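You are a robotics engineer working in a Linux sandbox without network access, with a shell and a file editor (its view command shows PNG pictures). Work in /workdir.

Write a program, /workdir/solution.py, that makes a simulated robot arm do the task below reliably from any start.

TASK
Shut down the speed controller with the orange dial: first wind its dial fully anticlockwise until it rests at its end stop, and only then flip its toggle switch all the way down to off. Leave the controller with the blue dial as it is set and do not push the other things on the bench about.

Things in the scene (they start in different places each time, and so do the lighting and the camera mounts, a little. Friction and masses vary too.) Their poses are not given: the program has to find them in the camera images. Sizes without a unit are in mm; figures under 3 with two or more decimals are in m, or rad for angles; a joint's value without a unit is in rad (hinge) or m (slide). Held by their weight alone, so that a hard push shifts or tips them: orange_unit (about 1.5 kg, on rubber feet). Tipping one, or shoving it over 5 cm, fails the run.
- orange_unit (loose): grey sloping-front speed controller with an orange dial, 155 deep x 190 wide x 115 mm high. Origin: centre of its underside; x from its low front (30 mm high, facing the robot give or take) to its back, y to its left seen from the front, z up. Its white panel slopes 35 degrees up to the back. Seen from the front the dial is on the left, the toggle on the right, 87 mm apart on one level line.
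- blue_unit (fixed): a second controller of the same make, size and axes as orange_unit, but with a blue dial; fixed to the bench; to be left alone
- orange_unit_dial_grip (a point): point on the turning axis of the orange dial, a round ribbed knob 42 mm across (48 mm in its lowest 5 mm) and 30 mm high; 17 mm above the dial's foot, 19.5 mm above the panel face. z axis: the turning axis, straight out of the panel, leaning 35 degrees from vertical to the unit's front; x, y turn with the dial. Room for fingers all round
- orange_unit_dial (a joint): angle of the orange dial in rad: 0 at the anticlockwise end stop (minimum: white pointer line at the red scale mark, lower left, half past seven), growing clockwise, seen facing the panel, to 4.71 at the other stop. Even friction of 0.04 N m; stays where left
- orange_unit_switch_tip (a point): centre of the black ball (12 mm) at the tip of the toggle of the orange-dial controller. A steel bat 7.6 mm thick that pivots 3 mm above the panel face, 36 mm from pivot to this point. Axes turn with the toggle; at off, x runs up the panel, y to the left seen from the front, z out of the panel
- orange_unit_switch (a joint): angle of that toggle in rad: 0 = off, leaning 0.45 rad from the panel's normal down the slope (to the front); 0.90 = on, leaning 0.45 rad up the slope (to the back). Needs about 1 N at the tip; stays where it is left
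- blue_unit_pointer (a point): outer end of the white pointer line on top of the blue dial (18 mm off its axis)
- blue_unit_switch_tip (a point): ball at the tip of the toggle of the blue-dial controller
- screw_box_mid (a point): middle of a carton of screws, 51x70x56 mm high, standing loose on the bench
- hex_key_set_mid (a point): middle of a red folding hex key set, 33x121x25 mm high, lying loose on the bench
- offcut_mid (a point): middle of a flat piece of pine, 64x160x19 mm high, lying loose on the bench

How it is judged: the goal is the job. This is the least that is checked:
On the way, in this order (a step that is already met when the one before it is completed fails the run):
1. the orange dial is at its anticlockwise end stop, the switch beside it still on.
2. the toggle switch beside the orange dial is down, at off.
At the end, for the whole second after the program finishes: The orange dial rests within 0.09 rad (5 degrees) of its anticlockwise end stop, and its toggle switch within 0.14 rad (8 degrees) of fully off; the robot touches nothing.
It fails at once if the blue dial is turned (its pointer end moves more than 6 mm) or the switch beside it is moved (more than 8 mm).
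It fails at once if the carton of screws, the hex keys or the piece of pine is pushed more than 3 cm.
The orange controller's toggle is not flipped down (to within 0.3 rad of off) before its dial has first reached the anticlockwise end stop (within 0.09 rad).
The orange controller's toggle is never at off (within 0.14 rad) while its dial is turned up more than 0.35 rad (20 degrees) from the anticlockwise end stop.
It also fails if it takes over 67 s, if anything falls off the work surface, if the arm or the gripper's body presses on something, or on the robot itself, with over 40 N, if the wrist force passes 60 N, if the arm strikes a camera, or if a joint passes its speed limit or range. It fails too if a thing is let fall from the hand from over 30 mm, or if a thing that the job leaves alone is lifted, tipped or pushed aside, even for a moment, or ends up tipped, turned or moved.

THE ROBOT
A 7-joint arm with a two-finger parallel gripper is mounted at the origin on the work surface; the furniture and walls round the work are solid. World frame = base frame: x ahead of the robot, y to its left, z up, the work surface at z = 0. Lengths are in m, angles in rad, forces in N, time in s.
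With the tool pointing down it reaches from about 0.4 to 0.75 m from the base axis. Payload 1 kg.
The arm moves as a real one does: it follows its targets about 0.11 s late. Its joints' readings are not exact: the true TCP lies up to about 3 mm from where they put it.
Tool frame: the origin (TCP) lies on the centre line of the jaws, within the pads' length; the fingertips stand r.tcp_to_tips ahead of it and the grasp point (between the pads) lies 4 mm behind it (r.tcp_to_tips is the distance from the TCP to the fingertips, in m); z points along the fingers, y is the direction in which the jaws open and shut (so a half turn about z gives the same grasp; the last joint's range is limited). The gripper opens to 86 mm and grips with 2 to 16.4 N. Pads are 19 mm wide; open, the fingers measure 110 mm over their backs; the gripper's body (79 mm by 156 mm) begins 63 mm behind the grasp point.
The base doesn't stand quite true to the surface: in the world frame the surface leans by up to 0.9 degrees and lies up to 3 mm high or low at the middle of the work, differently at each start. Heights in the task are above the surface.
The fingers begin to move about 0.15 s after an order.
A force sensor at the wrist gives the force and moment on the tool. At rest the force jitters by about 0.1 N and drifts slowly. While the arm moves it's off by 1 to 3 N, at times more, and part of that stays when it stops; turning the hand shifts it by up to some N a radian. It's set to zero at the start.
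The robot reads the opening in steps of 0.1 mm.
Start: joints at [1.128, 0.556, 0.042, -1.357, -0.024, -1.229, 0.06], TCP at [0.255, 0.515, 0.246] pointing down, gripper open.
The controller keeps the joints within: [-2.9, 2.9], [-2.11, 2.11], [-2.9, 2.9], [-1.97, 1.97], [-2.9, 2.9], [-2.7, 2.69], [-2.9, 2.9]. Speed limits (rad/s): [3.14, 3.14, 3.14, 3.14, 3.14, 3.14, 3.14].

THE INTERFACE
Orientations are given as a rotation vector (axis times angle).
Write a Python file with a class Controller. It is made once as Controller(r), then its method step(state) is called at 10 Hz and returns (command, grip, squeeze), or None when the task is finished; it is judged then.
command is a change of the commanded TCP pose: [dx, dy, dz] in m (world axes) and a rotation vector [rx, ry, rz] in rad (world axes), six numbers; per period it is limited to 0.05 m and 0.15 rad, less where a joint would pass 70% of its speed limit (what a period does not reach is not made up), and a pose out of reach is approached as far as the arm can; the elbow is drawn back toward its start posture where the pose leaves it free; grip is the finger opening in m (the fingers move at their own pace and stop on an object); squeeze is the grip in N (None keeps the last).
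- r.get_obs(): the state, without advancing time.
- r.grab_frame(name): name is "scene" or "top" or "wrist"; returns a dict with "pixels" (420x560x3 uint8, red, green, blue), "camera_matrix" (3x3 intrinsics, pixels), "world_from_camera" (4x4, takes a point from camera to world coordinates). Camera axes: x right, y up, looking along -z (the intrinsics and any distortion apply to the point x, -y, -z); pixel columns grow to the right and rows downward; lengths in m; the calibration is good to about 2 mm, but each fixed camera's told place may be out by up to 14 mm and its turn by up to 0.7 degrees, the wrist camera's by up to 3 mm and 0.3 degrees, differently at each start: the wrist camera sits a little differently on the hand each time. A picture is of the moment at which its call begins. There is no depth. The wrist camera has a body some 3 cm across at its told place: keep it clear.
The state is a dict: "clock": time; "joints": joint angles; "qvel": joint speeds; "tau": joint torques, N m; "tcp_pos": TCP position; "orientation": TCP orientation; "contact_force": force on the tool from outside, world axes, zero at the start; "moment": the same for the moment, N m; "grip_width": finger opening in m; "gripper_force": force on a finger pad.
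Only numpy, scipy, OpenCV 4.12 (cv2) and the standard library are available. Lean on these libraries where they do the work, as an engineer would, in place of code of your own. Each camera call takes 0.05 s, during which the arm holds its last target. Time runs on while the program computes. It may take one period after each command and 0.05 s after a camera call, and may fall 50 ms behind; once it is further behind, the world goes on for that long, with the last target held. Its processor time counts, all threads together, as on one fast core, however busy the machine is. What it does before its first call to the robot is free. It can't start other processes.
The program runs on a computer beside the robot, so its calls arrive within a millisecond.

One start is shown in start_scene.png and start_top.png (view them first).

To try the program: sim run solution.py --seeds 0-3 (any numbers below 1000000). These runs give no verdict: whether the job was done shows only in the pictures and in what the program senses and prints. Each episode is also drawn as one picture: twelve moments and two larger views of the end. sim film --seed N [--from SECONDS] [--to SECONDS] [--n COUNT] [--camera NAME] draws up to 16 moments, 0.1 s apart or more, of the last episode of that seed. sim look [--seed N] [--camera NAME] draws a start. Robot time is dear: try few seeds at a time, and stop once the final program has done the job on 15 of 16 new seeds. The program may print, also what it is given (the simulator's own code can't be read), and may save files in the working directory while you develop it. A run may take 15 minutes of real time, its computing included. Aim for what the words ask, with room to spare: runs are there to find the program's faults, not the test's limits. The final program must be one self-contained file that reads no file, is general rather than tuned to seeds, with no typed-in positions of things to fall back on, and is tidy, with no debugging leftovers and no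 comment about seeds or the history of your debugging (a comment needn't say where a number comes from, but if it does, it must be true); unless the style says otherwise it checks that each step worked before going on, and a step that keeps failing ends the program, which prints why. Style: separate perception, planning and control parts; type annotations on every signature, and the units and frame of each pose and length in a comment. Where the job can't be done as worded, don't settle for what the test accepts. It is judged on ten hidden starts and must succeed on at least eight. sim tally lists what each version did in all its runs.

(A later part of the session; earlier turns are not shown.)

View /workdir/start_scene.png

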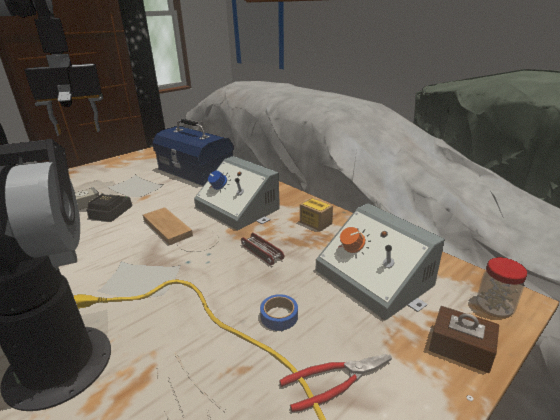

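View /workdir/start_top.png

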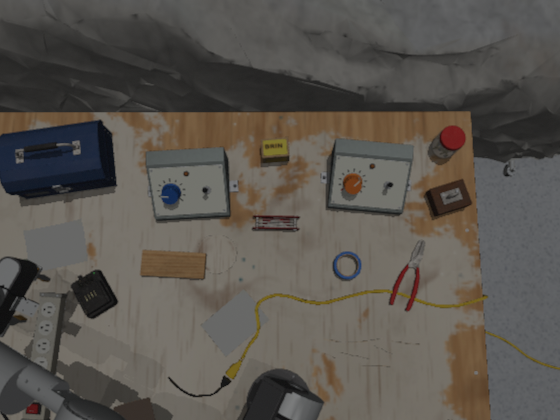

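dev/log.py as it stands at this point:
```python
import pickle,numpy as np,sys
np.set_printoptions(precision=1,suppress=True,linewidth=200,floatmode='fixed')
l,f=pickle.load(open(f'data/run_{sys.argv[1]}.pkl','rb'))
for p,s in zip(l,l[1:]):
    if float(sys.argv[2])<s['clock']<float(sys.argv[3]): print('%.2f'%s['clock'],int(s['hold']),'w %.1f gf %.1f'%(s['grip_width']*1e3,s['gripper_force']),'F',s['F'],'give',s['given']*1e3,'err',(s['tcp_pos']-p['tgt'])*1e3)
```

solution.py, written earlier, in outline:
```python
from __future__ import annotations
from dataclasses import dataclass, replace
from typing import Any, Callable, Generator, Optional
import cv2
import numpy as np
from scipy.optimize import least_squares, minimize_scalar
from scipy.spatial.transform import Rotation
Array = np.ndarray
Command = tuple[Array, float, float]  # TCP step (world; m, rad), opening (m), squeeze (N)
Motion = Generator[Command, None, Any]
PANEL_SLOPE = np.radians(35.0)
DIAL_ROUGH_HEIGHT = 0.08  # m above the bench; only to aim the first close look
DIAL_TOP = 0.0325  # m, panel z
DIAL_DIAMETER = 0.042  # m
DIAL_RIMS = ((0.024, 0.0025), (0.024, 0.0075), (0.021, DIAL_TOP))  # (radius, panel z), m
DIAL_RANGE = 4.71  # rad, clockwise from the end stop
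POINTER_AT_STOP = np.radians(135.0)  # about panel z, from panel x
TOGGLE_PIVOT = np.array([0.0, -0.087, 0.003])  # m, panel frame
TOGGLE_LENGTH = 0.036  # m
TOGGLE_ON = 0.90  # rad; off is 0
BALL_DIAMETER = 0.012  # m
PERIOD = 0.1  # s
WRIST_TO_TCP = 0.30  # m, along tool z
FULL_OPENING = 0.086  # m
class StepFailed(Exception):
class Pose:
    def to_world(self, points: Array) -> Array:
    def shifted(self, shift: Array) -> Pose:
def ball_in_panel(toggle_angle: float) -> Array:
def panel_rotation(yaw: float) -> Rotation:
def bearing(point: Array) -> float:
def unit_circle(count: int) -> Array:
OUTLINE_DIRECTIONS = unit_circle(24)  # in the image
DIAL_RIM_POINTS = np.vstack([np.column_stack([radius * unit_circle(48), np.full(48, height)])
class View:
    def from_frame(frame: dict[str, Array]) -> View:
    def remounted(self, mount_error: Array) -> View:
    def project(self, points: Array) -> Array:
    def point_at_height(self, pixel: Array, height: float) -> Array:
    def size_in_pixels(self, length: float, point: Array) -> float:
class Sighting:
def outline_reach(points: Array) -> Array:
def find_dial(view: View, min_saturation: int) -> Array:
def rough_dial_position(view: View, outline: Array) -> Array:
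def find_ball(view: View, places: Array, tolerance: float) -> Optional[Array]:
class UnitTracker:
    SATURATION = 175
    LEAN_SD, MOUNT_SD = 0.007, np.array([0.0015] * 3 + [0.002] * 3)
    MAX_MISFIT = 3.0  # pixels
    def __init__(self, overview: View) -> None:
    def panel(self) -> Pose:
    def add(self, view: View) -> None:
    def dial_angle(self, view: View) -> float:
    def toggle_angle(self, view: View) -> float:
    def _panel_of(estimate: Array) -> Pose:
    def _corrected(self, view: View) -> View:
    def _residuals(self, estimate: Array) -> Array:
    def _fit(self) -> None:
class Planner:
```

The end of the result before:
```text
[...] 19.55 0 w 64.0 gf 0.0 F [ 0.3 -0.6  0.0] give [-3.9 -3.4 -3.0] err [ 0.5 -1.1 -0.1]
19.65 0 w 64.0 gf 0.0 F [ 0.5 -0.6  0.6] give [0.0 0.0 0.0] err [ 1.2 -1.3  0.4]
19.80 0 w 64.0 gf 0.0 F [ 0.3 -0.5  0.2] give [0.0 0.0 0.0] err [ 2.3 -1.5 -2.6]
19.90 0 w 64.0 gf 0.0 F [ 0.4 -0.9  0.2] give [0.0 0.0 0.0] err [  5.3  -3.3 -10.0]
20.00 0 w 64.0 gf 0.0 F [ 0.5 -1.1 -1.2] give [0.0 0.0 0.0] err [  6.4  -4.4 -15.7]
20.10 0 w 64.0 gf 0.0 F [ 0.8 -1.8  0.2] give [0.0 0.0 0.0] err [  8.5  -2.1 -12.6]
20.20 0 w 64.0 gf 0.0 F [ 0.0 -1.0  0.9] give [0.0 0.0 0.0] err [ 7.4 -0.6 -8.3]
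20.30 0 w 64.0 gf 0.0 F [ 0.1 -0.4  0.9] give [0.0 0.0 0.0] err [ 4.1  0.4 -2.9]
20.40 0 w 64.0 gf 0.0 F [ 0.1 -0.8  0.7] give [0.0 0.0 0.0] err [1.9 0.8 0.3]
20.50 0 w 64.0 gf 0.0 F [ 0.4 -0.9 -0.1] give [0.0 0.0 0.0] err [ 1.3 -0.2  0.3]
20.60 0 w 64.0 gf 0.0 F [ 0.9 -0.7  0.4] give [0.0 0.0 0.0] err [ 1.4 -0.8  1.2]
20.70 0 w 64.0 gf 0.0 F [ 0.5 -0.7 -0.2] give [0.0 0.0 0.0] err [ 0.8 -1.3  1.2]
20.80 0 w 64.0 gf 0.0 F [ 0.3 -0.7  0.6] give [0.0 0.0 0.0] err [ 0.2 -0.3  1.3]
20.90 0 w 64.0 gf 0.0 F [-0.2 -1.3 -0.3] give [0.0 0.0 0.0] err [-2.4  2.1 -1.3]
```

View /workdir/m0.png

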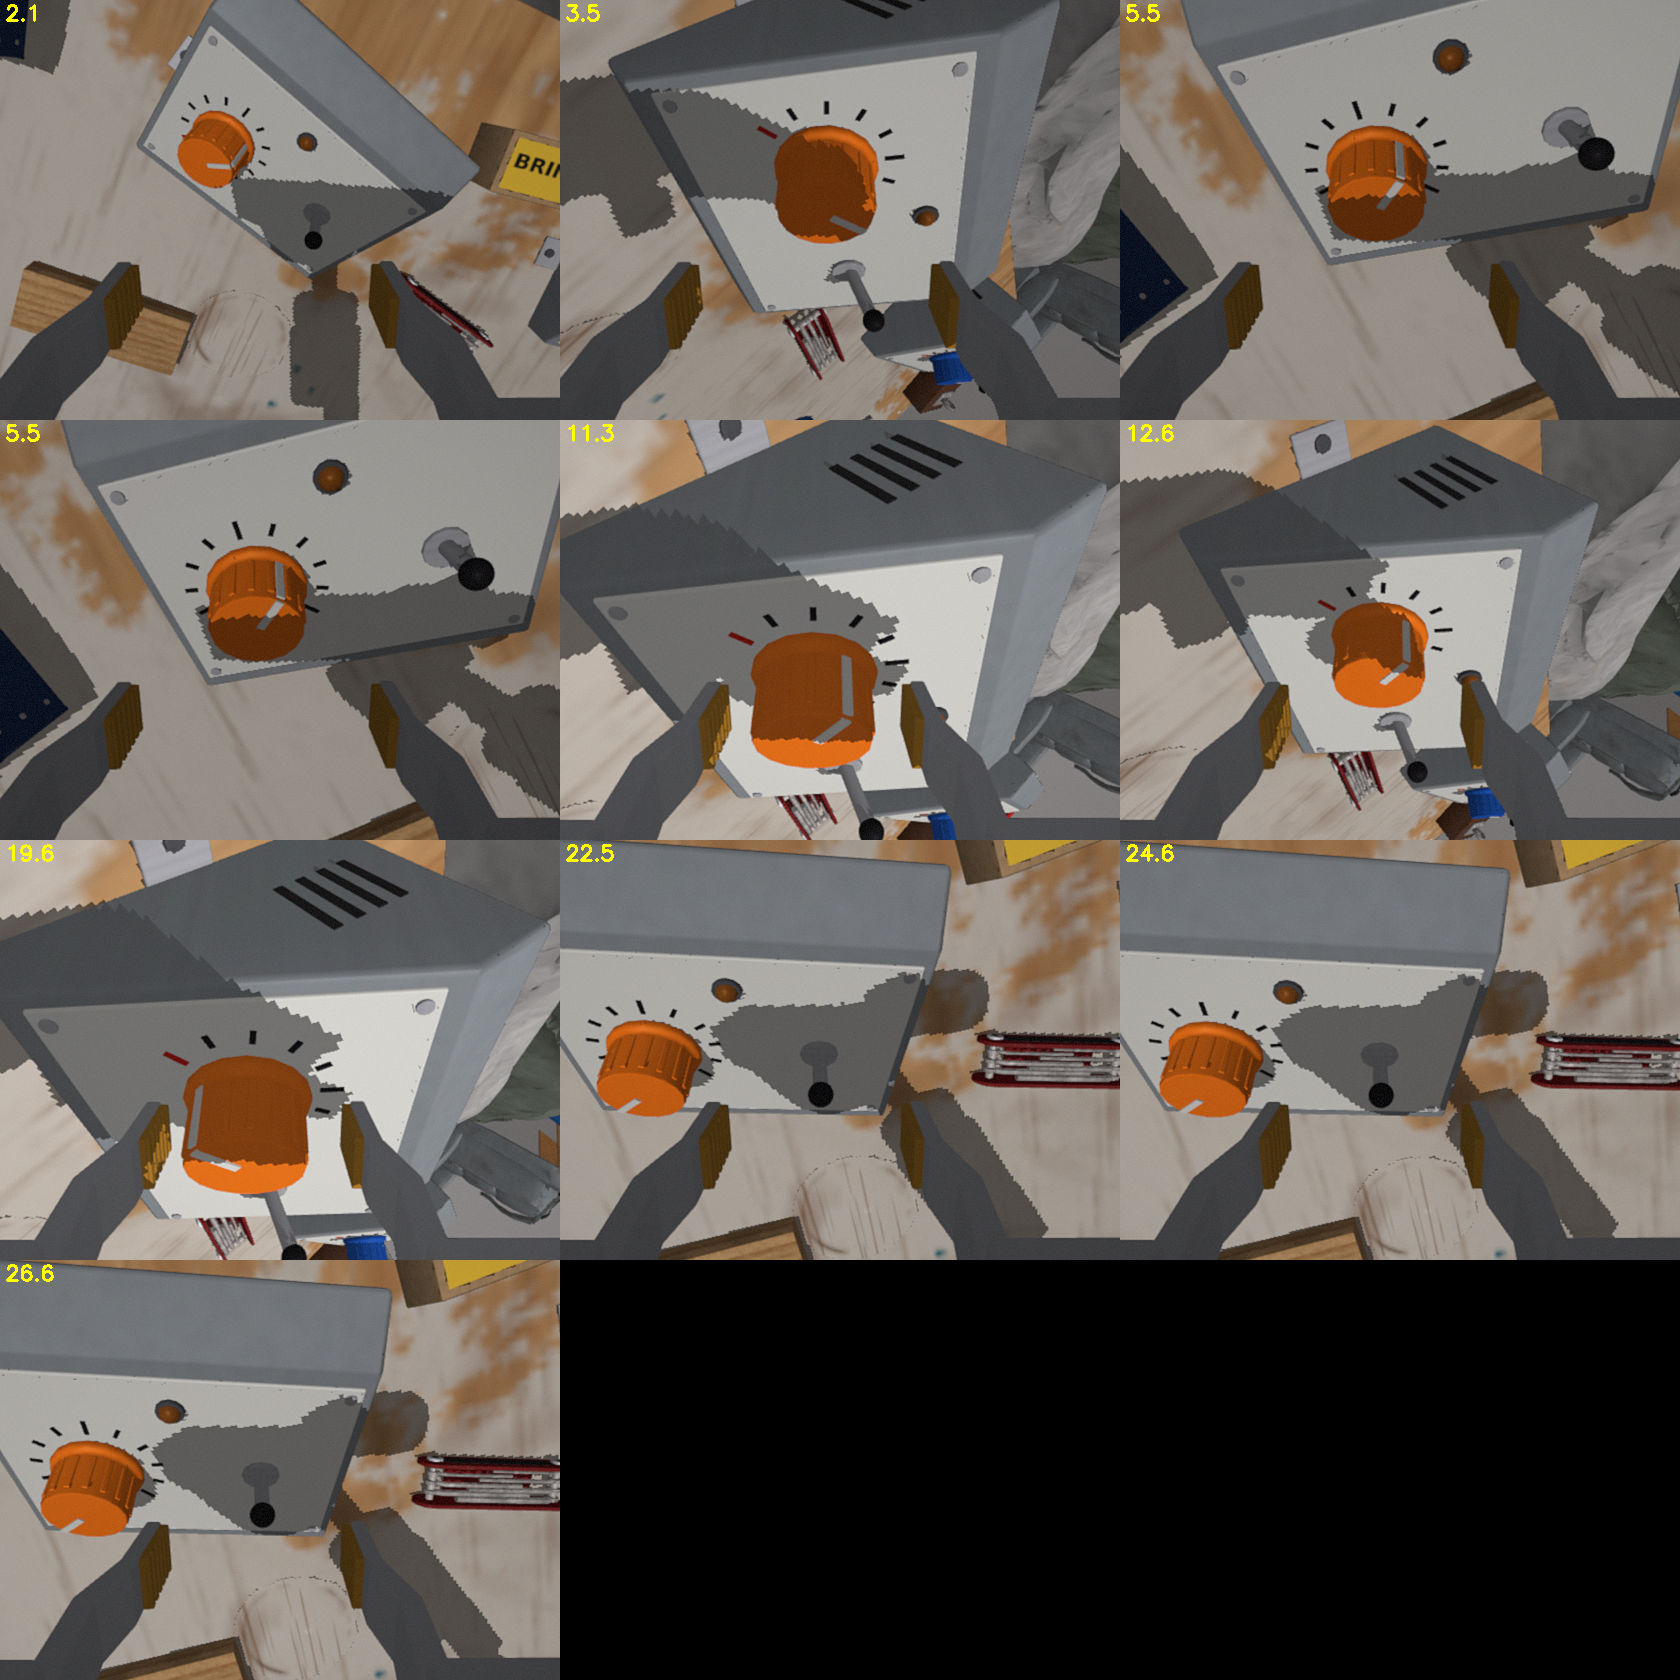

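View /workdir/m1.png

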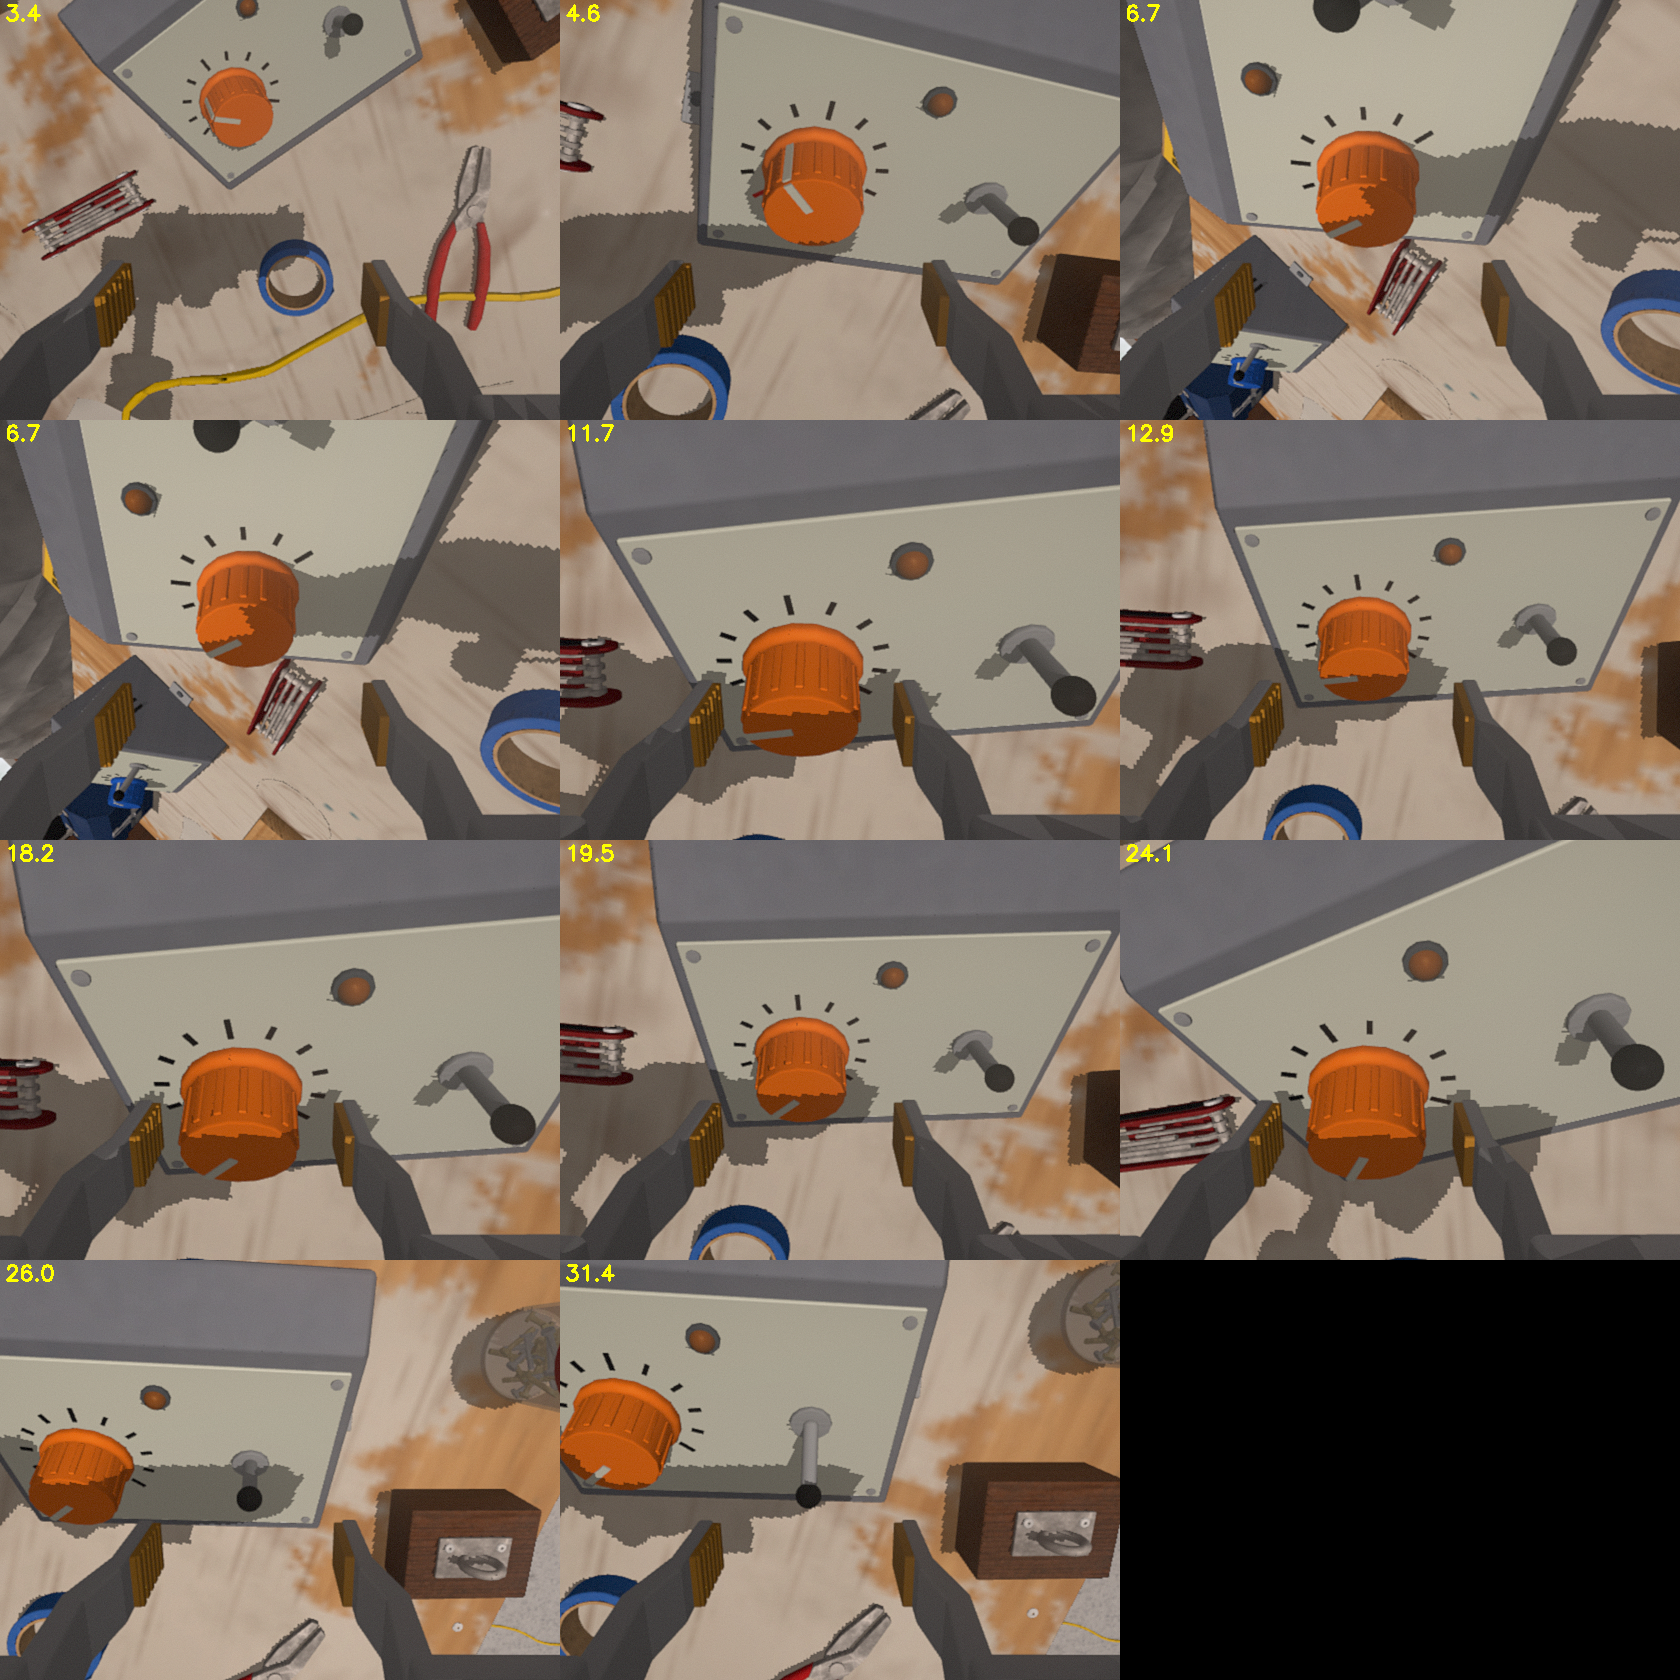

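```bash
cd /workdir; cat > dev/calib.py <<'E'
import sys,pickle,glob;sys.path.insert(0,'.')
from solution import *
import solution as S
np.set_printoptions(precision=2,suppress=True,linewidth=200)
sets=[]
l,f=pickle.load(open('data/probe2.pkl','rb'));p=[View.from_frame(x[1]) for x in f[2:]]
for fn in sorted(glob.glob('data/run_*')):
    l,f=pickle.load(open(fn,'rb'));v=[View.from_frame(x[2]) for x in f[1:4]]
    if '278712' in fn: v+=p
    sets.append(v)
UnitTracker.MAX_MISFIT=99
T=[]
for v in sets:
    t=UnitTracker(v[0])
    for x in v[1:]: t.add(x)
    T.append(t)
def res(x):
    a,b,c,d,e,g=x[:6]
    S.DIAL_RIM_POINTS=np.vstack([np.column_stack([r*unit_circle(48),np.full(48,h)]) for r,h in ((a,.0025),(b,c),(d,e),(g,.0325))])
    return np.concatenate([t._residuals(x[6+12*i:18+12*i]) for i,t in enumerate(T)]+[(x[:6]-x0[:6])/.002])
x0=np.r_[.024,.024,.0075,.021,.028,.0205,np.concatenate([t._estimate for t in T])]
r=least_squares(res,x0,loss='soft_l1',x_scale=.002)
print(r.x[:6]*1e3,np.sqrt(np.mean(r.fun**2)))
out=[]
for i,t in enumerate(T):
    e=r.x[6+12*i:18+12*i];print(e[:3]*1e3,np.degrees(e[3:6]),e[6:9]*1e3,np.degrees(e[9:]));t._estimate=e
    for s in t._sightings:
        v=t._corrected(s.view);P=v.project(t.panel.to_world(S.DIAL_RIM_POINTS));d=outline_reach(P)-s.outline
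        print('   ',d.mean().round(2),d.std().round(2),None if s.ball is None else v.project(t.panel.to_world(ball_in_panel(.9)))-s.ball)
t=T[0];l,f=pickle.load(open('data/run_278712.pkl','rb'))
for k in (5,6,7,8):
    v=View.from_frame(f[k][2]);o=outline_reach(find_dial(v,175));vc=t._corrected(v)
    b=find_ball(vc,t.panel.to_world(ball_in_panel(.9)[None]),.02)
    def rr(x):
        e=t._estimate.copy();e[[0,1,3]]+=x;pn=t._panel_of(e)
        return np.r_[outline_reach(vc.project(pn.to_world(S.DIAL_RIM_POINTS)))-o,(vc.project(pn.to_world(ball_in_panel(.9)))-b) if b is not None else x[2]]
    x=least_squares(rr,np.zeros(3)).x;print(f[k][0],x[:2]*1e3,np.degrees(x[2]))
E
python3 dev/calib.py
```

```text
[22.35 23.4   5.15 20.93 28.78 19.52] 0.537897795031598
[556.41 241.51  73.6 ] [-17.7    0.16  -0.2 ] [ 0.06  2.03 -3.11] [0.13 0.02 0.12]
    0.36 0.99 [-0.78 -0.24]
    0.07 0.91 [-0.34  0.47]
    -0.15 0.81 [-0.5  -0.86]
    0.44 0.81 [-0.91  0.18]
    0.11 1.41 [ 2.06 -0.86]
    -0.24 0.96 [1.49 0.07]
    -0.15 0.91 [0.28 0.4 ]
    -0.53 1.56 None
    -0.13 1.05 None
[ 505.48 -179.48   71.51] [15.36 -0.04  0.01] [ 1.28  0.21 -0.45] [-0.09 -0.04 -0.  ]
    0.38 0.53 [0.12 0.48]
    -0.11 0.36 [ 0.02 -0.34]
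    0.29 0.31 None
11.35 [-4.34 -3.54] 1.6012900868963575
12.6 [-3.98 -3.31] 1.274869987783632
19.65 [-6.45 -1.98] 1.4692195489651532
22.5 [-8.08 -1.89] 1.5195389208629084
```

```bash
cd /workdir; python3 - <<'E'
import pickle,numpy as np
np.set_printoptions(precision=1,suppress=True,linewidth=200,floatmode='fixed')
l,f=pickle.load(open('data/run_278712.pkl','rb'))
for p,s in zip(l,l[1:]):
    if 7.3<s['clock']<9.6 or 12.7<s['clock']<14.8: print('%.2f'%s['clock'],(s['joints']-p['joints'])*1e3,s['tau'],s['F'])
E
python3 dev/log.py 285231 8 11.5;  python3 dev/log.py 285231 27 31
```

```text
7.35 [-7.7  9.2  5.4  3.5 -3.0  6.2 -1.7] [ -3.7 -22.8   0.7  10.8  -1.6   0.9  -0.2] [ 0.4 -0.2  0.1]
7.45 [-5.5  5.6  4.3  2.0 -2.9  4.1 -0.4] [ -3.5 -23.5   0.7  10.8  -1.5   0.9  -0.2] [ 0.1  0.1 -0.4]
7.55 [-3.0  1.6  3.3  0.4 -2.8  1.8  0.0] [ -3.8 -22.9   0.7  10.7  -1.6   0.9  -0.1] [ 0.3  0.1 -0.2]
7.65 [-1.4 -0.2  2.7  0.1 -2.7  0.8  0.0] [ -4.1 -25.0   0.7  10.0  -1.6   0.9   0.2] [ 0.0 -0.0 -0.1]
7.75 [-1.4  0.2  2.6 -0.2 -2.4  0.2  3.1] [ -4.1 -27.4   0.7   9.0  -1.5   1.0   0.2] [-0.1  0.1 -0.3]
7.85 [-1.5 -0.1  2.3  0.2 -2.6  0.6  2.4] [ -4.0 -30.3   0.8   7.8  -1.6   0.9   0.2] [0.2 0.0 0.0]
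7.95 [-1.5  0.1  2.3 -0.1 -2.3  0.2  2.2] [ -4.0 -33.5   0.8   6.5  -1.6   0.9   0.2] [0.0 0.1 0.0]
8.05 [-1.4 -0.1  2.2  0.1 -2.3  0.4  2.0] [ -4.1 -37.3   0.8   4.9  -1.5   1.0   0.3] [ 0.1  0.1 -0.1]
8.15 [-1.4 -0.0  2.2 -0.5 -2.5  0.3  2.0] [ -4.0 -41.6   0.7   4.4  -1.6   0.9   0.2] [0.7 0.9 0.4]
8.25 [-1.5 -0.8  1.4 -1.9 -2.4 -0.8  0.5] [ -3.8 -42.7   1.2   4.2  -1.3   1.1   0.2] [-0.8 -1.4  2.0]
8.35 [-1.5 -1.1  2.3 -1.9 -2.0  1.8  1.6] [ -3.5 -43.3   1.3   4.5  -1.4   0.9   0.3] [-0.0 -1.0  0.5]
8.45 [-1.2 -0.8  2.2 -1.2 -2.7  0.8  1.8] [ -3.2 -43.8   1.2   4.9  -1.4   0.1   0.3] [ 0.8 -0.7 -1.4]
8.55 [-0.0  0.1  2.4  0.5 -7.0 -2.1  1.1] [ -0.4 -39.0   1.1   9.4  -1.5  -1.2  -0.1] [ 2.2 -0.1 -2.7]
8.65 [  0.5   1.0   4.2   4.2 -13.9 -14.9  -6.4] [  4.3 -23.9  -0.2  11.5  -2.0  -1.5  -0.2] [ 2.6  0.6 -7.7]
8.75 [  4.6   4.2   2.5  10.6 -23.3 -31.3 -13.9] [  4.0 -22.6   0.2  14.3  -2.4  -0.4  -0.3] [-0.6  0.6 -6.8]
8.85 [  8.4  10.7   3.3  20.1 -32.4 -33.2 -19.1] [  3.5 -23.8   0.2  13.8  -2.5   0.1  -0.2] [-3.7 -0.2 -4.1]
8.95 [ 10.5  12.4   4.2  22.1 -38.2 -37.5 -24.8] [  3.6 -23.0   0.3  13.6  -2.5   0.1  -0.2] [-4.9 -1.2 -2.6]
9.05 [ 13.0  14.4   4.9  23.8 -43.9 -41.3 -31.1] [  3.7 -23.1   0.3  13.5  -2.6   0.0  -0.3] [-4.6 -1.2 -1.4]
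9.15 [ 15.4  16.3   5.3  24.3 -48.3 -43.6 -37.2] [  3.7 -23.3   0.2  13.2  -2.7  -0.1  -0.2] [-3.5 -0.6 -1.0]
9.25 [ 17.7  17.7   5.2  23.5 -51.5 -44.1 -42.8] [  3.7 -23.8   0.1  12.9  -2.8  -0.2  -0.3] [-3.7 -0.7 -0.8]
9.35 [ 19.8  18.6   4.6  21.2 -53.6 -42.5 -47.6] [  3.7 -24.4  -0.0  12.5  -3.0  -0.2  -0.3] [-3.4 -0.7 -0.8]
9.45 [ 21.8  18.8   3.3  17.2 -54.5 -38.6 -51.2] [  3.6 -24.9  -0.2  12.3  -3.0  -0.3  -0.3] [-3.7 -0.6  0.3]
9.55 [ 23.2  18.3   1.5  12.2 -54.3 -32.9 -53.8] [  3.5 -25.5  -0.4  12.0  -3.0  -0.4  -0.3] [-3.6 -1.0 -0.7]
12.75 [ 1.8 -0.1 -4.5  1.7  4.0 -0.1 -1.2] [  2.3 -45.1  -9.2  10.3  -0.1  -0.6  -0.1] [-0.3 -0.3  0.3]
12.85 [-0.6  0.2 -3.5  4.2 10.9 -0.3  5.4] [ -4.3 -49.7  -8.8  10.8  -0.1  -1.0   0.3] [-0.2 -0.6  0.1]
12.95 [-3.5 -1.7  0.1 10.2 24.6 -0.7 20.0] [ -7.2 -50.4 -10.1  10.6  -0.1  -1.7   0.2] [-0.4 -0.2  0.0]
13.05 [-14.4  -6.2  -0.8  14.2  36.3  -4.6  32.6] [ -5.4 -49.6 -10.0  10.4   0.1  -1.5   0.2] [ 0.1 -0.5  0.1]
13.15 [-19.7  -9.3  -0.4  14.6  48.7  -1.9  45.9] [ -5.2 -50.5  -9.3  10.6   0.0  -1.4   0.2] [ 0.6 -0.3 -0.4]
13.25 [-23.6 -13.7  -0.5  12.0  58.3   0.1  57.9] [ -5.5 -50.6  -9.4  10.2   0.2   0.1   0.2] [-0.1  0.3 -0.2]
13.35 [-27.6 -18.4  -2.1   4.9  64.8  11.7  66.8] [ -4.4 -50.0  -9.0  10.1   0.2   0.1   0.3] [0.9 0.0 0.1]
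13.45 [-28.0 -21.8  -3.3  -0.7  67.1  21.0  70.1] [ -4.0 -50.1  -8.8   4.1   0.1   0.4   0.2] [-0.5  0.7  0.7]
13.55 [-26.8 -25.7  -4.5  -9.5  66.1  31.9  70.3] [ -4.4 -47.6  -8.5   3.6   0.3   0.5   0.3] [-0.4  0.8  0.1]
13.65 [-26.5 -26.8  -5.3 -23.4  66.8  40.6  69.1] [ -4.0 -48.2  -8.5   4.2   0.4   0.6   0.2] [-0.7  0.0 -0.8]
13.75 [-25.1 -28.9  -6.1 -30.7  66.2  49.3  66.8] [ -4.0 -46.7  -8.1   4.1   0.4   0.7   0.2] [-0.2  0.6  0.0]
13.85 [-23.5 -29.2  -6.1 -36.7  64.5  54.8  62.0] [ -3.5 -44.7  -7.9   4.5   0.5   0.8   0.2] [-0.8  0.2  0.2]
13.95 [-20.5 -26.9  -4.8 -37.9  57.6  54.7  53.0] [ -3.3 -43.1  -7.3   4.7   0.5   0.8   0.3] [-1.3 -0.1  0.2]
14.05 [-16.6 -22.7  -2.4 -34.9  47.8  49.1  42.3] [ -3.4 -41.8  -7.4   5.0   0.5   0.9   0.2] [-0.6  0.6 -0.2]
14.15 [-12.9 -17.5  -0.3 -28.3  35.3  39.2  31.2] [ -3.4 -40.8  -6.4   5.3   0.4   0.9   0.2] [-0.5  1.0 -0.4]
14.25 [ -9.2 -11.6   0.0 -19.7  21.0  27.3  20.8] [ -3.7 -39.5  -2.2   5.2   0.4   0.9   0.2] [-0.2  0.2 -0.3]
14.35 [ -6.9  -5.1   1.0 -11.5   6.3  13.6  11.2] [ -3.3 -40.3   1.2   5.4   0.4   1.0   0.2] [-0.1 -0.1 -0.3]
14.45 [-4.4 -1.3  7.2 -4.7  0.1  4.9  5.7] [ -3.5 -41.7   0.6   5.0  -0.6   0.9   0.2] [-0.2  0.3 -0.5]
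14.55 [-2.7 -1.1  7.9 -2.8 -1.5  1.9  4.1] [ -4.6 -41.9   0.1   5.0  -1.7   0.9   0.2] [-0.4  0.6 -0.4]
14.65 [-4.0 -1.5  5.4 -2.2 -6.3  1.3  3.7] [ -3.9 -41.6   0.6   5.0  -1.6   0.9   0.3] [-0.3  0.1 -0.3]
14.75 [-3.4 -1.4  5.4 -1.8 -5.0  1.1  3.3] [ -4.2 -40.8   0.6   5.0  -1.6   0.9   0.2] [-0.4  0.2 -0.3]
8.05 0 w 64.0 gf 0.0 F [-1.0  0.5 -0.3] give [0.0 0.0 0.0] err [-2.3 -2.5  8.1]
8.15 0 w 64.0 gf 0.0 F [ 0.1 -0.5  0.3] give [0.0 0.0 0.0] err [-3.1 -3.5  7.3]
8.25 0 w 64.0 gf 0.0 F [-1.0 -0.1  0.0] give [0.0 0.0 0.0] err [-3.4 -3.9  6.5]
8.35 0 w 64.0 gf 0.0 F [-0.6 -0.1  0.0] give [0.0 0.0 0.0] err [-2.7 -2.9  5.6]
8.45 0 w 64.0 gf 0.0 F [ 0.2 -0.1 -0.2] give [0.0 0.0 0.0] err [-1.8 -2.1  4.4]
8.55 0 w 64.0 gf 0.0 F [-0.3  0.1  0.0] give [0.0 0.0 0.0] err [-0.7 -1.5  2.9]
8.65 0 w 64.0 gf 0.0 F [-0.3 -0.1 -0.0] give [0.0 0.0 0.0] err [ 0.4 -0.8  1.3]
8.75 0 w 64.0 gf 0.0 F [-0.2 -0.3  0.1] give [0.0 0.0 0.0] err [ 1.2 -0.6  0.4]
8.85 0 w 64.0 gf 0.0 F [-0.2 -0.3  0.3] give [0.0 0.0 0.0] err [1.9 0.0 0.4]
8.95 0 w 64.0 gf 0.0 F [-0.5 -0.1  0.0] give [0.0 0.0 0.0] err [2.3 0.7 0.3]
9.05 1 w 64.0 gf 0.0 F [ 0.2  0.1 -0.1] give [0.0 0.0 0.0] err [2.8 1.0 0.3]
9.15 1 w 64.0 gf 0.0 F [ 0.1 -0.1  0.2] give [0.0 0.0 0.0] err [2.8 0.2 0.2]
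9.25 1 w 60.0 gf 0.0 F [0.2 0.1 0.1] give [0.0 0.0 0.0] err [ 2.7 -0.7  0.2]
9.35 1 w 44.3 gf 1.8 F [-2.0 -0.7 -2.8] give [-0.1 -0.0 -0.2] err [ 2.4 -1.4 -0.1]
9.45 1 w 41.8 gf 5.0 F [-0.2 -0.6 -2.1] give [-0.1 -0.1 -0.3] err [ 1.9 -2.2 -0.4]
9.55 1 w 41.8 gf 5.0 F [ 0.1 -1.3 -0.3] give [-0.1 -0.1 -0.3] err [ 1.9 -2.2 -0.4]
9.65 1 w 41.8 gf 5.0 F [ 0.1 -2.3  1.4] give [-0.1 -0.2 -0.2] err [ 1.8 -2.1 -0.4]
9.75 1 w 41.8 gf 5.0 F [ 1.7 -0.1  2.8] give [-0.0 -0.2 -0.0] err [ 1.8 -2.1 -0.5]
9.85 1 w 41.8 gf 5.0 F [ 2.3 -0.3  1.9] give [ 0.1 -0.2  0.1] err [ 1.8 -2.0 -0.6]
9.95 1 w 41.8 gf 5.0 F [ 1.9 -1.1  0.5] give [ 0.2 -0.3  0.1] err [ 1.8 -1.9 -0.5]
10.05 1 w 41.8 gf 5.0 F [ 1.8 -2.3  2.1] give [ 0.3 -0.4  0.2] err [ 2.0 -1.7 -0.4]
10.15 1 w 41.8 gf 5.0 F [ 0.5 -3.4  2.5] give [ 0.3 -0.6  0.4] err [ 2.1 -1.4 -0.3]
10.25 1 w 41.8 gf 5.0 F [ 0.7 -3.2  1.8] give [ 0.4 -0.8  0.5] err [ 2.3 -0.9 -0.3]
10.35 1 w 41.8 gf 5.0 F [ 1.0 -3.7  0.9] give [ 0.4 -1.0  0.5] err [ 2.4 -0.4 -0.2]
10.45 1 w 41.8 gf 5.0 F [ 0.8 -3.4  0.9] give [ 0.5 -1.2  0.6] err [ 2.5  0.1 -0.1]
10.55 1 w 41.8 gf 5.0 F [ 0.9 -4.2 -1.0] give [ 0.5 -1.5  0.5] err [ 2.5  0.5 -0.0]
10.65 1 w 41.8 gf 5.0 F [ 1.2 -3.8 -1.2] give [ 0.6 -1.7  0.4] err [2.6 1.0 0.1]
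10.75 1 w 41.8 gf 5.0 F [ 1.7 -3.0 -1.4] give [ 0.7 -1.9  0.4] err [2.5 1.4 0.2]
10.85 1 w 41.8 gf 5.0 F [ 1.9 -1.6 -0.1] give [ 0.8 -2.0  0.4] err [2.4 1.6 0.3]
10.95 1 w 41.8 gf 5.0 F [ 2.8 -0.2 -0.5] give [ 0.9 -2.0  0.3] err [2.3 1.6 0.3]
11.05 0 w 41.8 gf 5.0 F [ 3.7  0.9 -1.6] give [ 0.9 -2.0  0.3] err [2.0 1.6 0.4]
11.15 0 w 41.8 gf 5.0 F [ 4.8  1.0 -3.2] give [ 0.9 -2.0  0.3] err [2.0 1.6 0.5]
11.25 0 w 45.8 gf 0.0 F [ 0.8  0.4 -0.2] give [ 0.9 -2.0  0.3] err [-1.4  0.6  0.5]
11.35 0 w 60.0 gf 0.0 F [ 0.7 -0.5 -0.2] give [ 0.9 -2.0  0.3] err [-2.3 -2.6  0.8]
11.45 0 w 63.6 gf 0.0 F [ 0.7 -0.3 -0.3] give [ 0.9 -2.0  0.3] err [-0.7 -0.6  1.3]
27.05 0 w 36.0 gf 0.0 F [0.0 0.4 0.1] give [0.0 0.0 0.0] err [ 1.3 -0.5  1.8]
27.15 0 w 36.0 gf 0.0 F [ 0.2 -0.3 -0.0] give [0.0 0.0 0.0] err [ 1.3 -0.6  0.5]
27.25 0 w 36.0 gf 0.0 F [ 0.2 -0.1  0.1] give [0.0 0.0 0.0] err [ 1.4 -0.6  0.4]
27.35 0 w 36.0 gf 0.0 F [ 0.1 -0.2  0.1] give [0.0 0.0 0.0] err [ 1.2 -0.5  0.4]
27.45 1 w 36.0 gf 0.0 F [ 0.1  0.1 -0.3] give [0.0 0.0 0.0] err [ 1.0 -0.4  0.2]
27.55 1 w 36.0 gf 0.0 F [ 0.0 -0.1 -0.1] give [0.0 0.0 0.0] err [ 0.8 -0.4  0.0]
27.65 1 w 32.1 gf 0.0 F [-0.0 -0.1 -0.2] give [0.0 0.0 0.0] err [ 0.6 -0.3 -0.2]
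27.75 1 w 16.3 gf 0.0 F [-0.1  0.1  0.0] give [0.0 0.0 0.0] err [ 0.4 -0.2 -0.3]
27.85 1 w 11.8 gf 3.0 F [ 0.7 -0.5 -0.2] give [0.0 0.0 0.0] err [ 0.6 -0.8 -0.2]
27.95 1 w 11.8 gf 3.0 F [ 0.8 -0.7 -0.1] give [ 0.0 -0.0 -0.0] err [ 0.6 -0.7 -0.2]
28.05 1 w 11.8 gf 3.0 F [ 0.8 -0.8 -0.2] give [ 0.0 -0.0 -0.0] err [ 1.0 -0.6 -0.2]
28.15 1 w 11.8 gf 3.0 F [ 1.0 -0.7 -0.6] give [ 0.0 -0.0 -0.0] err [ 2.1 -0.3  0.1]
28.25 1 w 11.8 gf 3.0 F [ 1.2 -0.4 -0.6] give [ 0.1 -0.0 -0.0] err [3.9 0.2 0.6]
28.35 1 w 11.8 gf 3.0 F [1.0 0.9 1.4] give [ 0.1 -0.0  0.0] err [6.2 0.7 1.3]
28.45 1 w 11.8 gf 3.0 F [0.1 0.8 5.7] give [0.1 0.0 0.4] err [6.9 0.8 1.8]
28.55 1 w 11.8 gf 3.0 F [-0.5 -0.9  5.4] give [ 0.1 -0.0  0.8] err [5.8 0.5 0.6]
28.65 1 w 11.8 gf 3.0 F [-0.6 -1.3  4.6] give [ 0.0 -0.1  1.0] err [5.6 0.5 0.5]
28.75 1 w 11.8 gf 3.0 F [ 0.3 -1.3  2.7] give [ 0.0 -0.2  1.2] err [5.8 0.7 1.0]
28.85 1 w 11.8 gf 3.0 F [ 1.5 -1.7  1.1] give [ 0.1 -0.2  1.2] err [5.6 0.7 1.7]
28.95 1 w 11.8 gf 3.0 F [ 1.8 -1.3  0.4] give [ 0.2 -0.3  1.3] err [5.0 0.7 2.3]
29.05 1 w 11.8 gf 3.0 F [ 2.7 -0.9 -0.4] give [ 0.3 -0.3  1.2] err [4.4 0.6 2.9]
29.15 1 w 11.8 gf 3.0 F [ 2.7 -0.5 -0.6] give [ 0.5 -0.4  1.2] err [4.0 0.6 3.8]
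29.25 1 w 11.8 gf 3.0 F [ 2.6 -0.1 -0.8] give [ 0.6 -0.4  1.2] err [3.7 0.5 4.5]
29.35 1 w 11.8 gf 3.0 F [2.3 0.2 0.2] give [ 0.7 -0.4  1.2] err [3.3 0.4 4.7]
29.45 1 w 11.8 gf 3.0 F [1.8 0.4 0.3] give [ 0.8 -0.4  1.2] err [ 1.6 -0.1  2.8]
29.55 1 w 11.8 gf 3.0 F [1.2 0.6 0.8] give [ 0.8 -0.3  1.2] err [ 0.7 -0.3  1.4]
29.65 1 w 11.8 gf 3.0 F [0.9 1.0 2.4] give [ 0.9 -0.3  1.3] err [ 0.6 -0.4  1.1]
29.75 0 w 11.8 gf 3.0 F [0.9 1.7 4.3] give [ 0.9 -0.3  1.3] err [ 0.5 -0.6  0.7]
29.85 0 w 11.8 gf 3.0 F [1.1 1.8 3.9] give [ 0.9 -0.3  1.3] err [ 0.4 -0.6  0.5]
29.95 0 w 15.8 gf 0.0 F [ 0.2  0.3 -0.1] give [ 0.9 -0.3  1.3] err [-1.1 -1.0 -0.6]
30.05 0 w 31.5 gf 0.0 F [-0.2 -0.3  0.4] give [ 0.9 -0.3  1.3] err [-2.1 -2.6 -1.1]
30.15 0 w 49.3 gf 0.0 F [-0.1  0.4  0.1] give [ 0.9 -0.3  1.3] err [-1.6 -1.2 -1.3]
30.25 0 w 61.9 gf 0.0 F [-0.2  0.1  0.3] give [ 0.9 -0.3  1.3] err [-1.5 -1.5 -1.0]
30.35 0 w 63.7 gf 0.0 F [-0.0  0.4 -0.3] give [ 0.9 -0.3  1.3] err [-1.4 -0.3 -1.4]
30.45 0 w 64.0 gf 0.0 F [0.5 0.2 0.0] give [0.0 0.0 0.0] err [-0.0 -0.7 -0.5]
30.55 0 w 64.0 gf 0.0 F [-0.1  0.4 -0.2] give [0.0 0.0 0.0] err [ 0.5 -0.7 -3.8]
30.65 0 w 64.0 gf 0.0 F [ 0.1  0.3 -0.3] give [0.0 0.0 0.0] err [  0.2  -0.3 -12.5]
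30.75 0 w 64.0 gf 0.0 F [-1.4  0.0 -1.2] give [0.0 0.0 0.0] err [ -1.0   0.0 -17.6]
30.85 0 w 64.0 gf 0.0 F [-0.8 -0.4 -0.0] give [0.0 0.0 0.0] err [  0.8  -1.1 -15.5]
30.95 0 w 64.0 gf 0.0 F [ 0.4 -0.6 -0.3] give [0.0 0.0 0.0] err [  1.1  -1.6 -10.7]
```

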